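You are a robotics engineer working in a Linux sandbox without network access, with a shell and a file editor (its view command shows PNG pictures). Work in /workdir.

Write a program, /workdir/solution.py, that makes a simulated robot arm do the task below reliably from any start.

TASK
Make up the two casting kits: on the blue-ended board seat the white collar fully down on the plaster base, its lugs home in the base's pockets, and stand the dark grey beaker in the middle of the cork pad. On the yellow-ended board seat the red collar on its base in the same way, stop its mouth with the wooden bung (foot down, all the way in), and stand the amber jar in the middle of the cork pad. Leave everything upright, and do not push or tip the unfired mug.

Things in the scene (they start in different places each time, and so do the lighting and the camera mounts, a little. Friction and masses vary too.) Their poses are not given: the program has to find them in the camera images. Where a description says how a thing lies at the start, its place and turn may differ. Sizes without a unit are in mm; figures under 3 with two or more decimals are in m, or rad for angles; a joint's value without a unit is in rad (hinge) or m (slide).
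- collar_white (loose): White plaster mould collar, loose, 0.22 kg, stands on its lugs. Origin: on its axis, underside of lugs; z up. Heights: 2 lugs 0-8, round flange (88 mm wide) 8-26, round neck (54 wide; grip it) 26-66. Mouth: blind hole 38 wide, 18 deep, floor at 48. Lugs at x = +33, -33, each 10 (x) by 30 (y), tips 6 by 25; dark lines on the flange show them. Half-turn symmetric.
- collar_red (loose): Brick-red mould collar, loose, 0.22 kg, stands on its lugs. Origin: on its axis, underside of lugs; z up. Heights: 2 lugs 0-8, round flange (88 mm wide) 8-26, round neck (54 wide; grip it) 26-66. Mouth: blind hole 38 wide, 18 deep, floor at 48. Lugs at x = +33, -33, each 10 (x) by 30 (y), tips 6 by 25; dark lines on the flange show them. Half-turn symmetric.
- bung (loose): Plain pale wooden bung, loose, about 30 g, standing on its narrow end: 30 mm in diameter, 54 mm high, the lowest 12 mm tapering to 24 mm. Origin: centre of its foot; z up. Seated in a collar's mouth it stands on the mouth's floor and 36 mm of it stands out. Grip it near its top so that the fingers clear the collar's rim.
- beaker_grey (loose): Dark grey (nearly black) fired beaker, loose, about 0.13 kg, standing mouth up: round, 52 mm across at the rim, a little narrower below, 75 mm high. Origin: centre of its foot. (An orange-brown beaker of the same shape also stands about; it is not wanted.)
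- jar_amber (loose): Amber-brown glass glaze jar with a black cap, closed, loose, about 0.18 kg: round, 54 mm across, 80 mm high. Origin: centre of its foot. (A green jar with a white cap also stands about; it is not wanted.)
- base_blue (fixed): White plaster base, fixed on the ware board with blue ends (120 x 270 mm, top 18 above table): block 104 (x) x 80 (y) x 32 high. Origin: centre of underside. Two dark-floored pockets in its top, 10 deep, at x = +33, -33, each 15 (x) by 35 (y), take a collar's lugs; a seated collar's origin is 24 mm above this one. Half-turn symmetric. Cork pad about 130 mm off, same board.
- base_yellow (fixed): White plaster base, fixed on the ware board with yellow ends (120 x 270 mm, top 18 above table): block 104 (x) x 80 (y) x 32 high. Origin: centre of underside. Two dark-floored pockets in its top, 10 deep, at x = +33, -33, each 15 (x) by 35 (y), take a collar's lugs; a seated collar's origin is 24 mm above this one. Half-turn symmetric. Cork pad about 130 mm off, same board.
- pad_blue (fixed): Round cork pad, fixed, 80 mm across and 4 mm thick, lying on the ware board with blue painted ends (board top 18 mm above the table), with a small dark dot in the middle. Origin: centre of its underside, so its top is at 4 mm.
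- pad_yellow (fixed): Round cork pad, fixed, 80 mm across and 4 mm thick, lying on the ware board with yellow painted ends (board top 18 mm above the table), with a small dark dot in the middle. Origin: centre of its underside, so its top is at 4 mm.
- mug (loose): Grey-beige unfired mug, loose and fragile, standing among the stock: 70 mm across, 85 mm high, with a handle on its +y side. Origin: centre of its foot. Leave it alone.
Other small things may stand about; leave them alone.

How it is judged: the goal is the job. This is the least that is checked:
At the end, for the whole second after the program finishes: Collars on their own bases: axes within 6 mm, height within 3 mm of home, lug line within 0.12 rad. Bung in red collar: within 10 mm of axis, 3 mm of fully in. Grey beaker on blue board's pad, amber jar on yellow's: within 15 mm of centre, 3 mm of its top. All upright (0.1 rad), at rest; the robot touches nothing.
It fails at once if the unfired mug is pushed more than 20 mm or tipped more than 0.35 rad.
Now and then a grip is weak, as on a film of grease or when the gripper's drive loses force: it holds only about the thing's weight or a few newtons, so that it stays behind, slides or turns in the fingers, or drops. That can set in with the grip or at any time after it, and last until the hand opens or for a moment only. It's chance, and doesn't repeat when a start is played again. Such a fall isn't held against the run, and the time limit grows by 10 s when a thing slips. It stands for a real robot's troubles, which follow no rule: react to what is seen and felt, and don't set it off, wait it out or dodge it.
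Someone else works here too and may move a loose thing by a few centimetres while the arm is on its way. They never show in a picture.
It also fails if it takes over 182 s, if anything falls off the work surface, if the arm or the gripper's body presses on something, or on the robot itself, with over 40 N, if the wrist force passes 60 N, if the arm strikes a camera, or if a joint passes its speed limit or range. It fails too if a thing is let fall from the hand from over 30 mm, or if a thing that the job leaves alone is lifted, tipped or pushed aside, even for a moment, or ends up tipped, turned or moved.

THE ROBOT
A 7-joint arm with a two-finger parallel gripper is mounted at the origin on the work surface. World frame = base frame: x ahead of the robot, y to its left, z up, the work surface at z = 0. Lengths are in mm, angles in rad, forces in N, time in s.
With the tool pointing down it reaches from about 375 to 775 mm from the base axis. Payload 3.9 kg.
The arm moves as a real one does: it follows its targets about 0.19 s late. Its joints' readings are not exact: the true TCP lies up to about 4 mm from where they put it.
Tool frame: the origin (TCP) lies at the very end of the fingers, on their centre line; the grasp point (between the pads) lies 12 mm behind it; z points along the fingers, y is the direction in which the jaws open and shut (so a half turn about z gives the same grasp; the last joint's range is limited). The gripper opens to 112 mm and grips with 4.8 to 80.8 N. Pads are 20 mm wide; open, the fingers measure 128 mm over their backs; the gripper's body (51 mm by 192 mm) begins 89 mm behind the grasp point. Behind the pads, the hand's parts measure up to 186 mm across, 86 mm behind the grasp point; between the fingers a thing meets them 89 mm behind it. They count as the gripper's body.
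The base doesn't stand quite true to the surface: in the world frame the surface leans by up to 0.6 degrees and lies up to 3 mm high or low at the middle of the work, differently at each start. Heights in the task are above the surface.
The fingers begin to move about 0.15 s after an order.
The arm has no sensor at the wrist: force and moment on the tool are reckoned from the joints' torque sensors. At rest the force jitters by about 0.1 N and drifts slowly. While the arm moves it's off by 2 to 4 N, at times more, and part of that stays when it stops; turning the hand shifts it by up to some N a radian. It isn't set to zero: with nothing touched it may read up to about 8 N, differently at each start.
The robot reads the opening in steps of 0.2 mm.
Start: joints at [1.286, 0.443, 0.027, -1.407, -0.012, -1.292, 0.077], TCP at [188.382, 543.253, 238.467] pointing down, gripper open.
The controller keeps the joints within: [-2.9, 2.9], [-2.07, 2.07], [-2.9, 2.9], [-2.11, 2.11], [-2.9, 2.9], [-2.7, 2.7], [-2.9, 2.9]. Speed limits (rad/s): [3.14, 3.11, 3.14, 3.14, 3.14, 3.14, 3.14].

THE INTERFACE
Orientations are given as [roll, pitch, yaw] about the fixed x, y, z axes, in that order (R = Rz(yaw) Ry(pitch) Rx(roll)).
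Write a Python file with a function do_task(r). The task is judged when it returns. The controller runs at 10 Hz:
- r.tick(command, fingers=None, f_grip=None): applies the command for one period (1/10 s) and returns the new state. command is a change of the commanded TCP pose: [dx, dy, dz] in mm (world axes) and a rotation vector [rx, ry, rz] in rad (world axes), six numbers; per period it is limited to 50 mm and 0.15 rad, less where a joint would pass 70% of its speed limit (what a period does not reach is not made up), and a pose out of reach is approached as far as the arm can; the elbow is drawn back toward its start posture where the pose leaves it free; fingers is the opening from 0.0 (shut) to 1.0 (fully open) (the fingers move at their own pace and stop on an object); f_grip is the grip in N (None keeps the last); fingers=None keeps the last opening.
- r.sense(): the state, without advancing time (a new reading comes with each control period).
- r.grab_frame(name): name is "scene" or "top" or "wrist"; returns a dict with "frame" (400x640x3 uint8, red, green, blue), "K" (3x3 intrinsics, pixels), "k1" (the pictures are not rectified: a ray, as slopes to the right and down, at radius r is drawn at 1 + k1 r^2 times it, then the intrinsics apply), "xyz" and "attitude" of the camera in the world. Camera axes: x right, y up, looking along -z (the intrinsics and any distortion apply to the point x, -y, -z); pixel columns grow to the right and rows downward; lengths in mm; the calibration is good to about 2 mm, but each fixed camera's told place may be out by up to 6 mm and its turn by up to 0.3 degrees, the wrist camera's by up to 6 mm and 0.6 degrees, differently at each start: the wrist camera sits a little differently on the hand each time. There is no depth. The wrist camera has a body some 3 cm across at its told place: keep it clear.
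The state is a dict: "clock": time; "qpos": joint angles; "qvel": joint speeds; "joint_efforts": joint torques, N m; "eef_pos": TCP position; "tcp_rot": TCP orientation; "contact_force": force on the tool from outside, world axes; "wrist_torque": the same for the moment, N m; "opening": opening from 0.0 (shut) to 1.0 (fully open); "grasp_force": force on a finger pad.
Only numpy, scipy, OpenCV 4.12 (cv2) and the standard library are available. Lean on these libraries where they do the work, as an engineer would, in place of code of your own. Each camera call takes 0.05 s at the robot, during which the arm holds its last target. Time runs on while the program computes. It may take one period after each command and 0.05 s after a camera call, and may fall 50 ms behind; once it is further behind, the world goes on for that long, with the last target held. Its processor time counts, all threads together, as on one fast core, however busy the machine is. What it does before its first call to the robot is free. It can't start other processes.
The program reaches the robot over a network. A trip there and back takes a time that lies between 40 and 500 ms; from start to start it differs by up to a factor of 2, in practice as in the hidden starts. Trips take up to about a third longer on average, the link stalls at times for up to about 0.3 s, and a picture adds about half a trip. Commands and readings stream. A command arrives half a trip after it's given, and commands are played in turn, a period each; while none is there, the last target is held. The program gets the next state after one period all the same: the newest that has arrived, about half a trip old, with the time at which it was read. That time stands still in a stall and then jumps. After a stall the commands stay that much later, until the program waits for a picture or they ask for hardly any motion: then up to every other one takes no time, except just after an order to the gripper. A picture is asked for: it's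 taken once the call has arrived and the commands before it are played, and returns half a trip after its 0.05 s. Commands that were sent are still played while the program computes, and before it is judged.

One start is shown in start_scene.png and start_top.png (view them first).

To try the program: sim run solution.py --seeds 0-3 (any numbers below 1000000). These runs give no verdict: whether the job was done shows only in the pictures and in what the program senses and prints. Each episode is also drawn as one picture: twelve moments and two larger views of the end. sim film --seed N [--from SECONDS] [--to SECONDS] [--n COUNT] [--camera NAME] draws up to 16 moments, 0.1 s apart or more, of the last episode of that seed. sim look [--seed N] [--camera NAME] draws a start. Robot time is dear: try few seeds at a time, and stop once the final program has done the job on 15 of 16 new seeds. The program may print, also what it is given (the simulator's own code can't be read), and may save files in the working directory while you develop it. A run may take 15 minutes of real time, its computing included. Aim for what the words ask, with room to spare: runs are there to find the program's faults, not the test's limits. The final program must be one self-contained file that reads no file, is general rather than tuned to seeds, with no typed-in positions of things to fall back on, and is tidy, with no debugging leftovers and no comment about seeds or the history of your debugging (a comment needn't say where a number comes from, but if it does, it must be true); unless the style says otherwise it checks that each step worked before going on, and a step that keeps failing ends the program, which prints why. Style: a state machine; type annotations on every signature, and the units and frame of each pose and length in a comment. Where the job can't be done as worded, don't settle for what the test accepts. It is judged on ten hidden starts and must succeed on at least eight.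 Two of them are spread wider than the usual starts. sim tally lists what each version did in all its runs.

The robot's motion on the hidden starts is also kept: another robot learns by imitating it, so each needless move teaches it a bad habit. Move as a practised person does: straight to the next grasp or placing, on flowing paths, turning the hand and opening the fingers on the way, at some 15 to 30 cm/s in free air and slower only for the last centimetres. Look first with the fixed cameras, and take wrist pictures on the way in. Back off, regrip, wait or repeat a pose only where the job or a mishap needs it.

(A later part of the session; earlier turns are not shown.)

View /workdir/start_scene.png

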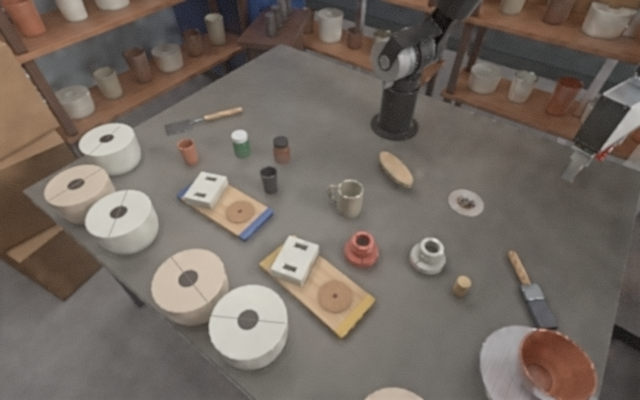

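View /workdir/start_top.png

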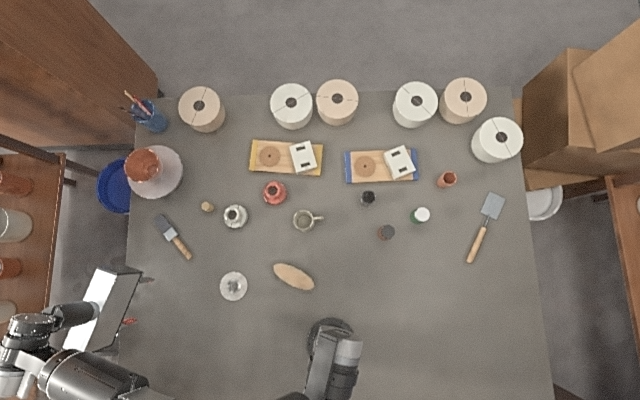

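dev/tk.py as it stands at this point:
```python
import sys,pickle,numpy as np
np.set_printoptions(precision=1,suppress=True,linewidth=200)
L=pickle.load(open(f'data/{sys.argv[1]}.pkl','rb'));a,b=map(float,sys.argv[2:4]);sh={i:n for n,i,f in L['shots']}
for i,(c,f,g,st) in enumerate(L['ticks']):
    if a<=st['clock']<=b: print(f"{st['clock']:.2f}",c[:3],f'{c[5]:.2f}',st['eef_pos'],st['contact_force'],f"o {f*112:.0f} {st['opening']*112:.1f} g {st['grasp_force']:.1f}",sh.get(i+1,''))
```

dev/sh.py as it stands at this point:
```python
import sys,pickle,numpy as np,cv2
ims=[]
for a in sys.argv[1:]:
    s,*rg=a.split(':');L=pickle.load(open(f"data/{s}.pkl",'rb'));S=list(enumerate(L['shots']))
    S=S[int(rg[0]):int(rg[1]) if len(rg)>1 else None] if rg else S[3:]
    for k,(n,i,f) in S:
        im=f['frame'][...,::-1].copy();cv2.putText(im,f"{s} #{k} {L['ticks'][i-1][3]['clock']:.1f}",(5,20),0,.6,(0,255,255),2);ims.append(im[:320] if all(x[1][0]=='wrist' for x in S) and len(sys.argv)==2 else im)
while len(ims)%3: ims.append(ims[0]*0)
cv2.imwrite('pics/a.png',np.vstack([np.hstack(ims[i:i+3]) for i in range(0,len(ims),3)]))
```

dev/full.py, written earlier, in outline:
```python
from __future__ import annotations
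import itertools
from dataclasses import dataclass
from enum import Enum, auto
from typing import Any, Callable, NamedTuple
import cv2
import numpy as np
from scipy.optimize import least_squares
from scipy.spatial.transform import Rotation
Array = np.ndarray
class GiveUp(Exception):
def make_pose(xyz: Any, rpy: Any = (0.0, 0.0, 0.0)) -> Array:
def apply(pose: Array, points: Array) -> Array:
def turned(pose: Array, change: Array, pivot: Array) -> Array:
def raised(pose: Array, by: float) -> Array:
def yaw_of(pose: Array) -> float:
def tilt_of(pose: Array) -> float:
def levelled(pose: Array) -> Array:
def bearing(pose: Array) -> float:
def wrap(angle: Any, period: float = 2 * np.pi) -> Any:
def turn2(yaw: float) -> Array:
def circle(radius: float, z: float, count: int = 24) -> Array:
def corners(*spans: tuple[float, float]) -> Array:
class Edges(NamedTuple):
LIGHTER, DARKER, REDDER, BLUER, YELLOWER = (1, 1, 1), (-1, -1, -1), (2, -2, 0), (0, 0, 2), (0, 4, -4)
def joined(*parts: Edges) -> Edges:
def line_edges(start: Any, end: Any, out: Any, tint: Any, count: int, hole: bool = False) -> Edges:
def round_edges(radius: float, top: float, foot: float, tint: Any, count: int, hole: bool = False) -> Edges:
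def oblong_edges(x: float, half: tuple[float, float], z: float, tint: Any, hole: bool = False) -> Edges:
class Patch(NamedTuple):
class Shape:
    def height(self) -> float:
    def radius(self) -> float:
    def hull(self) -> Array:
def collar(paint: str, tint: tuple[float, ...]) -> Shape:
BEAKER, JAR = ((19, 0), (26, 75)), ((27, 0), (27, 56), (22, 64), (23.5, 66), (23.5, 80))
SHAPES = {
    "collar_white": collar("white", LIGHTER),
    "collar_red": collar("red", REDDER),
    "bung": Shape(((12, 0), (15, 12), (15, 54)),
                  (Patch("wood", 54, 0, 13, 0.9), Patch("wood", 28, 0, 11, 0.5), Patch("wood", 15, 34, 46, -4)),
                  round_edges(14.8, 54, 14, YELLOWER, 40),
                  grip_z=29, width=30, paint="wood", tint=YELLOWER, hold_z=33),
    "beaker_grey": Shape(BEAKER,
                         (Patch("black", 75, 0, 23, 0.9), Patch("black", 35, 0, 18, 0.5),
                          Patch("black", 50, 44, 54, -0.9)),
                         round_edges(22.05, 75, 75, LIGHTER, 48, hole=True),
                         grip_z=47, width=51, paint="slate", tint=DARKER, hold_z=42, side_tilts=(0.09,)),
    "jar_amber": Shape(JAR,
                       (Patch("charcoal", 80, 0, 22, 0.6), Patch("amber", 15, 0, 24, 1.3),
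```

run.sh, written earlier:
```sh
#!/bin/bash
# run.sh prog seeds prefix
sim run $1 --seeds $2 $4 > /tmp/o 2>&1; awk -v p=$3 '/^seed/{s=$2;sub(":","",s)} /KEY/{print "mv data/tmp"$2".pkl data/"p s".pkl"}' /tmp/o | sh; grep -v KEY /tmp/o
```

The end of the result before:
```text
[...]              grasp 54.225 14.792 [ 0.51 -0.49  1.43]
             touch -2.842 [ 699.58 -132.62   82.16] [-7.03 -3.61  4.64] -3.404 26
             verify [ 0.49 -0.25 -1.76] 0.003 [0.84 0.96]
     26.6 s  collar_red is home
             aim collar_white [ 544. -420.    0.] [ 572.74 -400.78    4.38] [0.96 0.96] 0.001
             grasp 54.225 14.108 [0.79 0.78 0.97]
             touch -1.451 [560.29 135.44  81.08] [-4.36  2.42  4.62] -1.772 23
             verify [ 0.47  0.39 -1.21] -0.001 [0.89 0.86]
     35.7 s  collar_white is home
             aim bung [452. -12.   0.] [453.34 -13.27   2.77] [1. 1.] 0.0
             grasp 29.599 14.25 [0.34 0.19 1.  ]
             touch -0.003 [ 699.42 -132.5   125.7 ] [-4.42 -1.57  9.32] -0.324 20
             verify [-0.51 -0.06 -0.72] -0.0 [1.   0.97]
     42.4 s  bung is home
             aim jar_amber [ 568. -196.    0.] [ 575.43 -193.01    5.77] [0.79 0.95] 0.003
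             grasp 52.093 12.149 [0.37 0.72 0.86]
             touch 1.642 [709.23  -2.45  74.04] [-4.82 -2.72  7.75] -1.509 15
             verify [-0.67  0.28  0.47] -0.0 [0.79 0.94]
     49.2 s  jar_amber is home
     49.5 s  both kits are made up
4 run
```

```bash
cd /workdir && python3 dev/tk.py d22 27.3 30; python3 - <<'EOF'
import pickle,numpy as np
np.set_printoptions(precision=2,suppress=True)
for f in ('d20',):
    L=pickle.load(open(f'data/{f}.pkl','rb'))
    for i,a in L['notes']:
        if a[0] in('site','load','in_hand','touch'):print('  ',i,*a)
EOF
ls data | grep -e d22 -e tmp; python3 dev/sh.py d22:0:2 d22:-7
```

```text
   60 load 1.0989124102179773 0.004316985780677967 (0.7222222222222222, 0.7564102564102564)
   60 in_hand [ 0.08  0.53 37.62] False (0.7222222222222222, 0.7564102564102564)
   60 site True False 6.931540052607507 [ 561.99 -179.98   20.96] -0.13920457935402972 (0.25675675675675674, 1.0)
   60 site False True 138.9844901382703 [ 562.33 -313.71   21.09] 2.277556269885454e-07 (1.0, 1.0)
   80 touch 1.3836253859984566 [ 562.69 -179.56   83.96] [ 4.71 -8.14  4.84] -1.7881549443105471 20
   89 site False True 134.67290486131978 [ 562.28 -314.21   21.07] 2.573601725279258e-07 (1.0, 1.0)
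   154 site False True 49.16615794053499 [ 564.91 -316.65   21.05] 2.3149317052378567e-07 (1.0, 0.5833333333333334)
   192 load -0.04376646393124872 0.001148214590088351 (0.7222222222222222, 0.9615384615384616)
   192 in_hand [ 0.95  0.4  37.25] False (0.7222222222222222, 0.9487179487179487)
   192 site True False 16.48035372625981 [644.59 159.69  23.01] -0.2003903330643744 (0.25675675675675674, 0.9736842105263158)
   192 site False True 112.24752266667045 [658.96  35.44  21.85] 2.027467210345831e-08 (1.0, 1.0)
   220 touch -4.905727417545705 [644.25 161.01  79.35] [ 7.52 -5.69  5.54] -2.1519568780198592 28
   231 site False True 131.47145845563958 [659.02  35.73  21.84] 2.2225516520978236e-08 (1.0, 1.0)
   289 load 0.5060664445156817 8.28064269496355e-05 (0.5625, 0.8518518518518519)
   289 in_hand [ 1.17  0.12 48.43] False (0.5625, 0.8888888888888888)
   300 touch 1.6425524661930098 [ 561.32 -313.69   75.55] [ 6.64 -0.47  5.12] -1.7111093249680223 14
   358 load 0.7738101579303986 5.870061893395366e-05 (0.725, 1.0)
   358 in_hand [ 1.85  0.38 29.81] False (0.725, 1.0)
   358 site False True 114.1465699349131 [658.71  35.35  21.57] 1.5044018907616477e-08 (1.0, 1.0)
   377 touch -3.7140243429876705 [642.94 161.6  121.1 ] [ 6.65 -2.83 10.02] 0.49313389660169193 22
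   386 site False True 126.79192591691725 [658.83  35.36  21.57] 5.788762910253055e-08 (1.0, 1.0)
   397 site False True 141.91493061358617 [657.64  35.35  21.59] 1.2910853860552836e-07 (1.0, 1.0)
   422 load 4.52339703734949 0.0004295888461573988 (0.4625, 1.0)
   422 in_hand [ 0.71  0.37 47.09] False (0.4125, 0.8484848484848485)
   426 touch 19.872002319259224 [658.63  34.01  92.54] [ 0.92 -5.95 29.6 ] -1.777954836367922 7
Traceback (most recent call last):
  File "/workdir/dev/tk.py", line 3, in <module>
    L=pickle.load(open(f'data/{sys.argv[1]}.pkl','rb'));a,b=map(float,sys.argv[2:4]);sh={i:n for n,i,f in L['shots']}
                  ~~~~^^^^^^^^^^^^^^^^^^^^^^^^^^^^^^^^
FileNotFoundError: [Errno 2] No such file or directory: 'data/d22.pkl'
Traceback (most recent call last):
  File "/workdir/dev/sh.py", line 4, in <module>
    s,*rg=a.split(':');L=pickle.load(open(f"data/{s}.pkl",'rb'));S=list(enumerate(L['shots']))
                                     ~~~~^^^^^^^^^^^^^^^^^^^^^^
FileNotFoundError: [Errno 2] No such file or directory: 'data/d22.pkl'
```

```bash
cd /workdir && sim film --seed 22 --from 27.4 --to 29.6 --n 12; cat dev/grab.py dev/t7.py
```

```text
picture: /workdir/pics/part_0_22.png
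import pickle, numpy as np
def do_task(r):
    s=r.sense(); d={'s':s}
    for n in ('top','scene','wrist'):
        d[n]=r.grab_frame(n)
    k='%d'%int(abs(d['top']['xyz'][0])*1e3)
    pickle.dump(d,open(f'/workdir/data/tmp{k}.pkl','wb'))
    print('KEY',k)
import sys,pickle,time,glob;sys.path.insert(0,'dev')
from full import *
ims=[]
for s in range(16):
    d=pickle.load(open(f'data/g{s}.pkl','rb'));t=time.process_time()
    V=[View(d['top']),View(d['scene'])];w=World(V);t=time.process_time()-t
    g=Grid(WORK_CENTRE,WORK_HALF,2.);im=g.level(V[0],V[0].rgb,40.)[...,::-1].astype('u1')[::-1,::-1].copy()
    px=lambda p:(int((660-p[1])/2),int((880-p[0])/2))
    for x,y,r,h in w.clutter: cv2.circle(im,px((x,y)),2,(255-int(h),0,int(h)+20) if h>50 else (0,255,0),-1)
    for n,th in w.things.items(): cv2.circle(im,px(th.xy),int(th.shape.radius/2),(0,255,255));cv2.putText(im,n[0]+n[-4:],px(th.xy),0,.45,(0,255,255))
    for si in(*w.bases.values(),*w.pads.values()):cv2.circle(im,px(si.pose[:2,3]),2,(0,255,0),-1)
    ims.append(im);print(s,round(t,2),len(w.clutter),len(w.things))
cv2.imwrite('pics/a.png',np.vstack([np.hstack(ims[i:i+3]) for i in range(0,15,3)]))
```

View /workdir/pics/part_0_22.png

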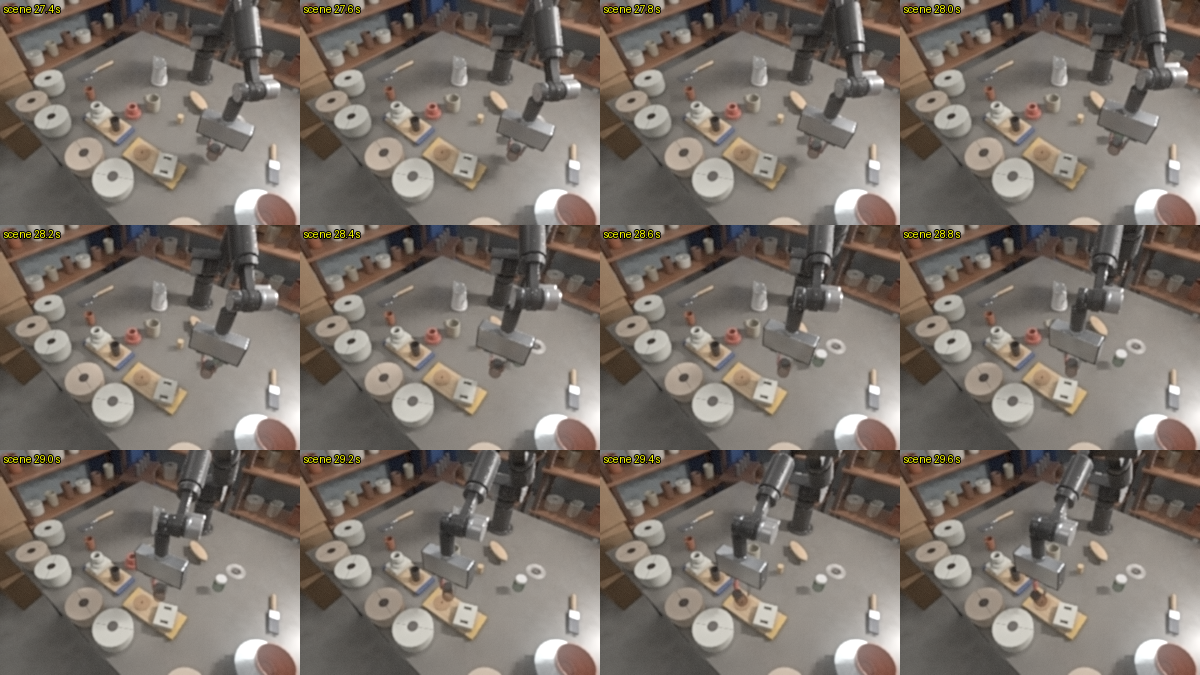

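```bash
cd /workdir && dev/run.sh dev/grab.py 22-39 g | tail -1; cat > dev/t14.py <<'EOF'
import sys,pickle,time,glob;sys.path.insert(0,'dev')
from full import *
ims=[]
for s in map(int,sys.argv[1:]):
    d=pickle.load(open(f'data/g{s}.pkl','rb'))
    V=[View(d['top']),View(d['scene'])];w=World(V)
    g=Grid(WORK_CENTRE,WORK_HALF,2.);im=g.level(V[0],V[0].rgb,40.)[...,::-1].astype('u1')[::-1,::-1].copy()
    px=lambda p:(int((660-p[1])/2),int((880-p[0])/2))
    for n,th in w.things.items(): cv2.circle(im,px(th.xy),int(th.shape.radius/2+6),(0,255,255));cv2.putText(im,n[0]+n[-4:],np.add(px(th.xy),(10,-12)).tolist(),0,.45,(0,255,255))
    for si in(*w.bases.values(),*w.pads.values()):cv2.circle(im,px(si.pose[:2,3]),2,(0,255,0),-1)
    cv2.putText(im,str(s),(5,60),0,.7,(0,0,255),2)
    ims.append(im[30:330])
while len(ims)%3: ims.append(ims[0]*0)
cv2.imwrite('pics/a.png',np.vstack([np.hstack(ims[i:i+3]) for i in range(0,len(ims),3)]))
EOF
python3 dev/t14.py $(seq 22 39)
```

View /workdir/pics/a.png

```text
18 run
```

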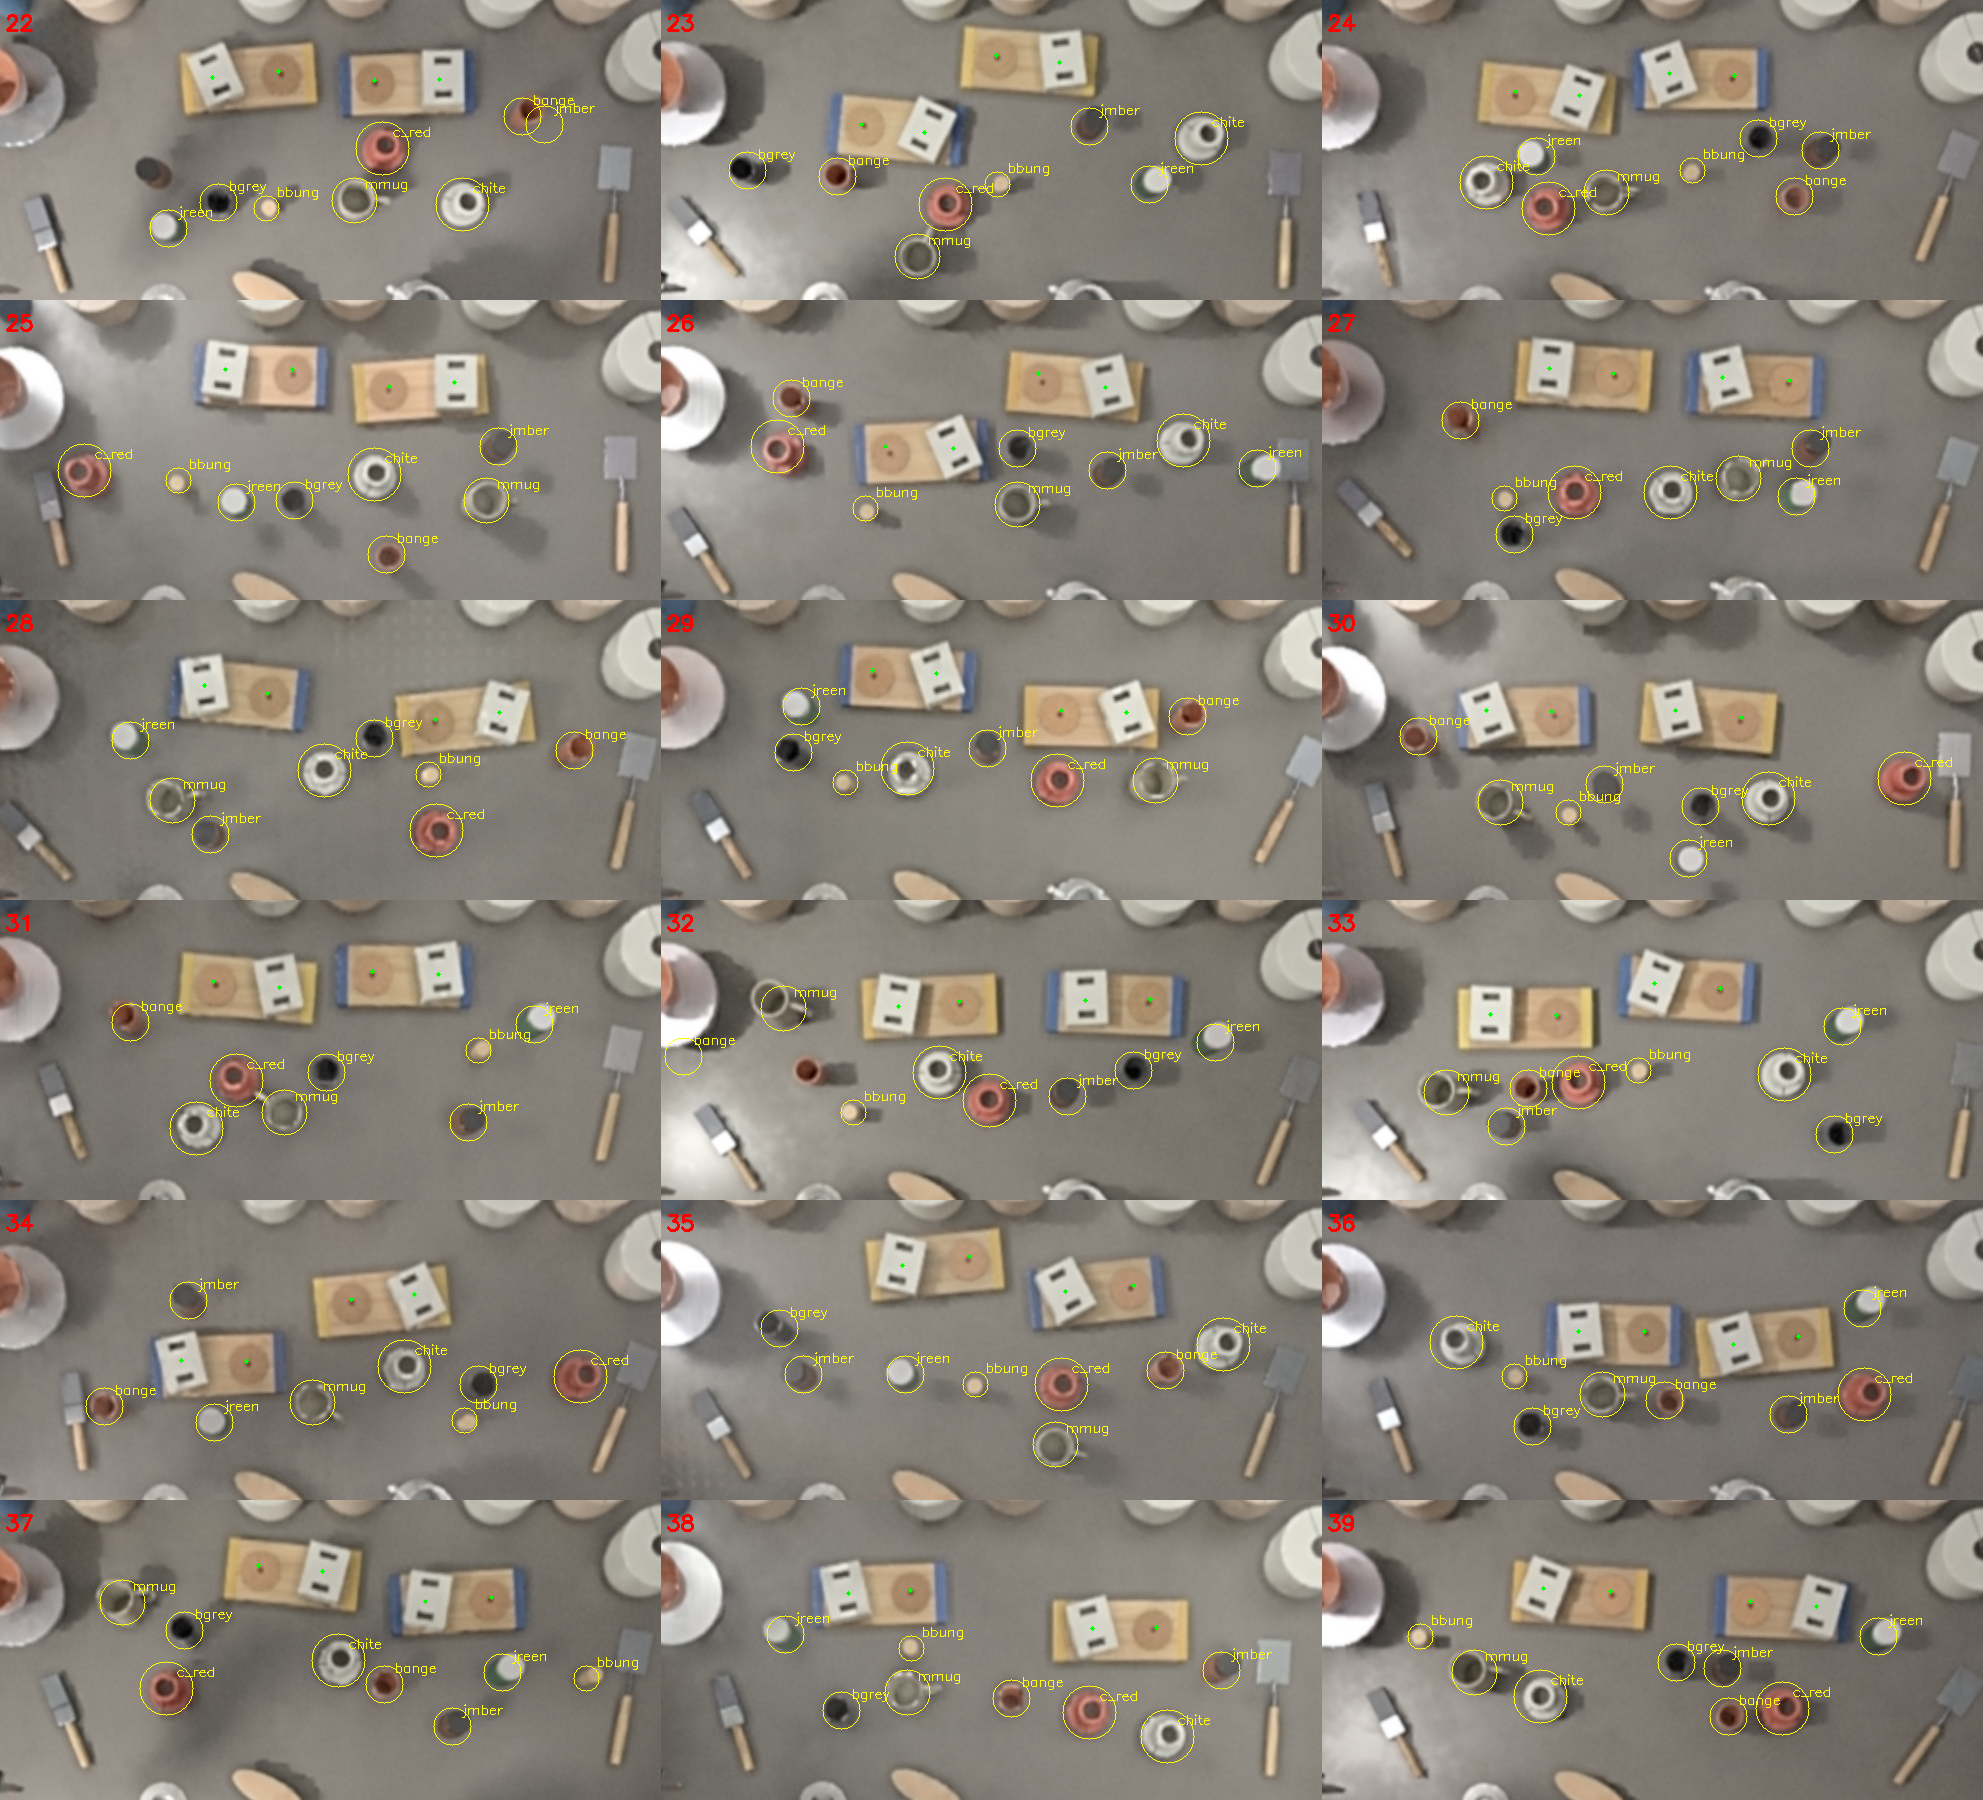

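```bash
cd /workdir && cat > dev/t15.py <<'EOF'
import sys,pickle,time,glob,os;sys.path.insert(0,'dev')
from full import *
import full
D={}
for s in range(40):
    if os.path.exists(f'data/g{s}.pkl'): d=pickle.load(open(f'data/g{s}.pkl','rb'));D[s]=(d['top'],d['scene'])
    else:
        L=pickle.load(open(glob.glob(f'data/[rd]{s}.pkl')[0],'rb'));D[s]=(L['shots'][0][2],L['shots'][1][2])
if not os.path.exists('data/truth.pkl'):
    T={s:{n:t.xy.copy() for n,t in World([View(x) for x in D[s]]).things.items()} for s in D}
    T[22]['jar_amber']=np.array([476.,358]);T[32]['beaker_orange']=np.array([480.,366]);pickle.dump(T,open('data/truth.pkl','wb'))
T=pickle.load(open('data/truth.pkl','rb'))
if __name__=='__main__':
  R={}
  for s in D:
    V=[View(x) for x in D[s]];t0=time.process_time();w=World(V);t0=time.process_time()-t0
    for n,t in w.things.items():
        e=np.linalg.norm(t.xy-T[s][n])
        if e>9:print('seed',s,n,'off',e.round(),t.xy,T[s][n])
    V=[View(x) for x in D[s]]
    grid = Grid(WORK_CENTRE, WORK_HALF, 4.0);reach, boards = grid.distance(np.zeros(2)), w.on_board(grid.xy, 10)
    allowed = (reach < MAX_REACH + 25) & ~boards
    for n in T[s]:
        sh=SHAPES[n];sc=grid.match(V,sh,0.,boards);al=allowed&(reach>MIN_REACH-(25 if sh.edges else 100))
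        tr=grid.peak(sc,grid.distance(T[s][n])<12)[0];fa,xy=grid.peak(sc,al&(grid.distance(T[s][n])>35))
        who=min(T[s],key=lambda m:np.linalg.norm(T[s][m]-xy));dd=np.linalg.norm(T[s][who]-xy)
        R.setdefault(n,[]).append((round(tr-fa,2),round(tr,2),s,f'{who}+{dd:.0f}' if dd<70 else tuple(xy.tolist())))
        allowed&=grid.distance(T[s][n])>sh.radius+20
  for n,r in R.items():print(n,'min true',min(x[1] for x in r),sorted(r)[:6])
  print(t0)
EOF
python3 dev/t15.py
```

```text
seed 22 jar_amber off 792.0 [ 572. -428.] [476. 358.]
seed 32 beaker_orange off 252.0 [508. 616.] [480. 366.]
collar_red min true 0.57 [(0.26, 0.62, 26, 'collar_red+54'), (0.27, 0.57, 20, 'beaker_grey+0'), (0.28, 0.58, 3, 'beaker_grey+11'), (0.29, 0.59, 18, 'beaker_grey+9'), (0.29, 0.59, 34, 'beaker_grey+9'), (0.31, 0.61, 15, 'jar_amber+9')]
jar_green min true 0.59 [(0.09, 0.62, 14, (184.0, -216.0)), (0.17, 0.63, 34, (232.0, -148.0)), (0.18, 0.59, 22, (792.0, 112.0)), (0.2, 0.74, 5, (188.0, -220.0)), (0.22, 0.73, 15, (188.0, -216.0)), (0.23, 0.61, 6, (544.0, 572.0))]
collar_white min true 0.73 [(0.21, 0.78, 0, (208.0, 340.0)), (0.25, 0.73, 26, (204.0, 340.0)), (0.33, 0.83, 21, (380.0, 560.0)), (0.35, 0.89, 31, (212.0, 340.0)), (0.35, 0.89, 32, (240.0, 660.0)), (0.36, 0.87, 15, (612.0, 512.0))]
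beaker_grey min true 0.74 [(0.16, 0.81, 14, 'jar_amber+4'), (0.33, 0.82, 15, 'jar_amber+4'), (0.33, 0.84, 1, (532.0, 552.0)), (0.33, 0.9, 12, (512.0, 560.0)), (0.34, 0.74, 35, 'beaker_grey+36'), (0.35, 0.86, 16, (516.0, 556.0))]
beaker_orange min true 0.37 [(-0.2, 0.46, 32, (508.0, 616.0)), (0.03, 0.72, 25, (524.0, 604.0)), (0.05, 0.51, 33, (524.0, 604.0)), (0.06, 0.77, 11, (524.0, 604.0)), (0.07, 0.56, 15, (524.0, 604.0)), (0.07, 0.61, 23, (524.0, 604.0))]
jar_amber min true 0.82 [(-0.09, 0.91, 22, 'beaker_orange+47'), (0.0, 0.95, 19, 'collar_red+63'), (0.03, 1.21, 21, 'beaker_orange+53'), (0.04, 1.01, 34, 'collar_red+63'), (0.05, 1.12, 33, 'beaker_orange+63'), (0.07, 1.13, 39, 'collar_red+63')]
bung min true 0.62 [(0.04, 0.63, 26, (728.0, -16.0)), (0.05, 0.78, 9, (352.0, 520.0)), (0.13, 0.77, 34, (568.0, 160.0)), (0.14, 0.67, 11, (272.0, 476.0)), (0.14, 0.79, 36, (336.0, 508.0)), (0.14, 0.8, 2, (316.0, 564.0))]
mug min true 0.63 [(0.03, 0.63, 25, (256.0, 148.0)), (0.05, 0.74, 15, 'bung+41'), (0.07, 0.7, 19, (260.0, 156.0)), (0.14, 0.74, 14, (256.0, 148.0)), (0.17, 0.82, 12, (264.0, 152.0)), (0.19, 0.72, 26, (336.0, -588.0))]
0.48350168800000404
```

```bash
cd /workdir && cat > dev/t16.py <<'EOF'
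from t15 import *
import full
def mk(mix):
    def match(self, views, shape, z, boards):
        scores = np.zeros(self.xy.shape[:2])
        for patch in shape.patches:
            layers = [self.level(view, view.paint(patch.paint), z + patch.z) for view in views]
            if patch.inner > shape.radius: layer=np.min(layers, axis=0) * ~boards
            elif patch.weight>0: layer=(1-mix)*np.mean(layers,axis=0)+mix*np.min(layers,axis=0)
            else: layer=np.mean(layers,axis=0)
            scores += patch.weight * cv2.filter2D(layer, -1, self.ring(patch.inner, patch.outer))
        return scores
    return match
W={s:World([View(x) for x in D[s]]) for s in D}
for mix,shr in eval(sys.argv[1]):
  Grid.match=mk(mix);R={}
  for s in D:
    w=W[s];V=[View(x) for x in D[s]]
    grid = Grid(WORK_CENTRE, WORK_HALF, 4.0);reach, boards = grid.distance(np.zeros(2)), w.on_board(grid.xy, 10)
    allowed = (reach < MAX_REACH + 25) & ~boards
    for n in T[s]:
        sh=SHAPES[n];sc=grid.match(V,sh,0.,boards);al=allowed&(reach>MIN_REACH-(25 if sh.edges else 100))
        tr,at=grid.peak(sc,grid.distance(T[s][n])<12);fa,xy=grid.peak(sc,al&(grid.distance(T[s][n])>45))
        who=min(T[s],key=lambda m:np.linalg.norm(T[s][m]-xy));dd=np.linalg.norm(T[s][who]-xy)
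        R.setdefault(n,[]).append((round(tr-fa,2),round(tr,2),s,f'{who}+{dd:.0f}' if dd<70 else tuple(xy.tolist())))
        allowed&=grid.distance(T[s][n])>sh.radius+20
        if shr:
          for v in V:
            for m in (v.clear,*v._paints.values()): v.cover(m,apply(make_pose((*at,0)),sh.hull*(shr,shr,1)),0)
  print('mix',mix,shr)
  for n,r in R.items():print(' ',n,'min true',min(x[1] for x in r),sorted(r)[:4])
EOF
cd /workdir; python3 dev/t16.py "[(0,1),(0.5,1),(1,1)]"
```

```text
mix 0 1
  collar_red min true 0.57 [(0.26, 0.62, 26, 'collar_red+54'), (0.27, 0.57, 20, 'beaker_grey+0'), (0.28, 0.58, 3, 'beaker_grey+11'), (0.29, 0.59, 18, 'beaker_grey+9')]
  jar_green min true 0.59 [(0.09, 0.62, 14, (184.0, -216.0)), (0.17, 0.63, 34, (232.0, -148.0)), (0.18, 0.59, 22, (792.0, 112.0)), (0.19, 0.71, 24, (180.0, -216.0))]
  collar_white min true 0.73 [(0.21, 0.78, 0, (208.0, 340.0)), (0.25, 0.73, 26, (204.0, 340.0)), (0.33, 0.83, 21, (380.0, 560.0)), (0.35, 0.89, 31, (212.0, 340.0))]
  beaker_grey min true 0.74 [(0.16, 0.81, 14, 'jar_amber+4'), (0.32, 0.82, 1, (532.0, 552.0)), (0.33, 0.82, 15, 'jar_amber+4'), (0.33, 0.9, 12, (512.0, 560.0))]
  beaker_orange min true 0.37 [(-0.2, 0.46, 32, (508.0, 616.0)), (0.03, 0.72, 25, (524.0, 604.0)), (0.04, 0.67, 13, (524.0, 604.0)), (0.05, 0.51, 33, (524.0, 604.0))]
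  jar_amber min true 0.82 [(0.16, 0.95, 19, (344.0, 192.0)), (0.19, 0.91, 22, (324.0, -572.0)), (0.2, 1.22, 8, (492.0, 628.0)), (0.25, 0.91, 1, (472.0, 644.0))]
  bung min true 0.62 [(0.04, 0.63, 26, (728.0, -16.0)), (0.05, 0.78, 9, (352.0, 520.0)), (0.13, 0.77, 34, (568.0, 160.0)), (0.14, 0.67, 11, (272.0, 476.0))]
  mug min true 0.63 [(0.03, 0.63, 25, (256.0, 148.0)), (0.07, 0.7, 19, (260.0, 156.0)), (0.1, 0.7, 14, (256.0, 148.0)), (0.14, 0.74, 15, (260.0, 148.0))]
mix 0.5 1
  collar_red min true 0.41 [(0.11, 0.41, 26, 'beaker_grey+4'), (0.13, 0.43, 20, 'beaker_grey+0'), (0.14, 0.44, 34, 'beaker_grey+9'), (0.15, 0.45, 3, 'beaker_grey+9')]
  jar_green min true 0.57 [(0.1, 0.6, 14, (184.0, -216.0)), (0.11, 0.6, 24, (180.0, -216.0)), (0.12, 0.66, 26, (180.0, -220.0)), (0.13, 0.66, 5, (188.0, -220.0))]
  collar_white min true 0.51 [(0.15, 0.51, 26, (632.0, -300.0)), (0.16, 0.6, 0, (208.0, 340.0)), (0.33, 0.7, 16, (608.0, 512.0)), (0.34, 0.68, 21, (668.0, -180.0))]
  beaker_grey min true 0.55 [(0.09, 0.61, 14, 'jar_amber+4'), (0.19, 0.57, 1, 'jar_amber+8'), (0.27, 0.64, 16, (520.0, 552.0)), (0.28, 0.78, 12, (516.0, 552.0))]
  beaker_orange min true 0.25 [(-0.02, 0.31, 32, (508.0, 616.0)), (0.0, 0.43, 19, (412.0, 216.0)), (0.04, 0.29, 15, (524.0, 604.0)), (0.08, 0.32, 14, (412.0, 212.0))]
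  jar_amber min true 0.49 [(0.05, 0.6, 19, (624.0, 500.0)), (0.09, 0.77, 22, (324.0, -576.0)), (0.12, 0.49, 13, (288.0, -660.0)), (0.15, 0.74, 1, (472.0, 644.0))]
  bung min true 0.47 [(-0.04, 0.58, 9, (352.0, 520.0)), (0.04, 0.47, 26, (284.0, 556.0)), (0.05, 0.64, 2, (316.0, 564.0)), (0.09, 0.63, 36, (336.0, 508.0))]
  mug min true 0.46 [(-0.07, 0.46, 25, (252.0, 144.0)), (-0.03, 0.52, 19, (256.0, 148.0)), (-0.02, 0.51, 14, (252.0, 148.0)), (0.04, 0.51, 26, (248.0, 144.0))]
mix 1 1
  collar_red min true 0.19 [(-0.11, 0.19, 26, 'beaker_grey+4'), (-0.02, 0.28, 11, 'beaker_grey+8'), (-0.02, 0.28, 16, (528.0, 548.0)), (-0.01, 0.29, 5, (516.0, 536.0))]
  jar_green min true 0.48 [(-0.04, 0.49, 26, (180.0, -220.0)), (0.02, 0.49, 24, (180.0, -216.0)), (0.07, 0.58, 5, (188.0, -220.0)), (0.08, 0.48, 29, (188.0, -224.0))]
  collar_white min true 0.3 [(0.0, 0.3, 26, (644.0, -300.0)), (0.11, 0.42, 0, (208.0, 344.0)), (0.22, 0.54, 16, (592.0, 516.0)), (0.23, 0.53, 21, 'beaker_grey+4')]
  beaker_grey min true 0.33 [(0.02, 0.41, 14, 'jar_amber+4'), (0.07, 0.33, 1, 'jar_amber+8'), (0.18, 0.44, 16, (520.0, 548.0)), (0.23, 0.65, 12, (516.0, 552.0))]
  beaker_orange min true -0.0 [(-0.24, -0.0, 19, (412.0, 216.0)), (-0.11, -0.0, 14, (412.0, 212.0)), (0.01, 0.02, 15, 'beaker_orange+48'), (0.09, 0.12, 16, 'beaker_orange+46')]
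  jar_amber min true 0.18 [(-0.27, 0.27, 19, (624.0, 500.0)), (-0.17, 0.4, 35, (120.0, 660.0)), (-0.13, 0.18, 13, (160.0, -312.0)), (-0.01, 0.51, 1, (484.0, 632.0))]
  bung min true 0.32 [(-0.14, 0.37, 9, (352.0, 520.0)), (-0.04, 0.48, 2, (320.0, 568.0)), (0.01, 0.58, 3, (328.0, 500.0)), (0.02, 0.32, 26, (284.0, 556.0))]
  mug min true 0.3 [(-0.17, 0.3, 25, (248.0, 140.0)), (-0.15, 0.31, 14, (252.0, 148.0)), (-0.14, 0.34, 19, (256.0, 148.0)), (-0.11, 0.31, 26, (248.0, 144.0))]
```

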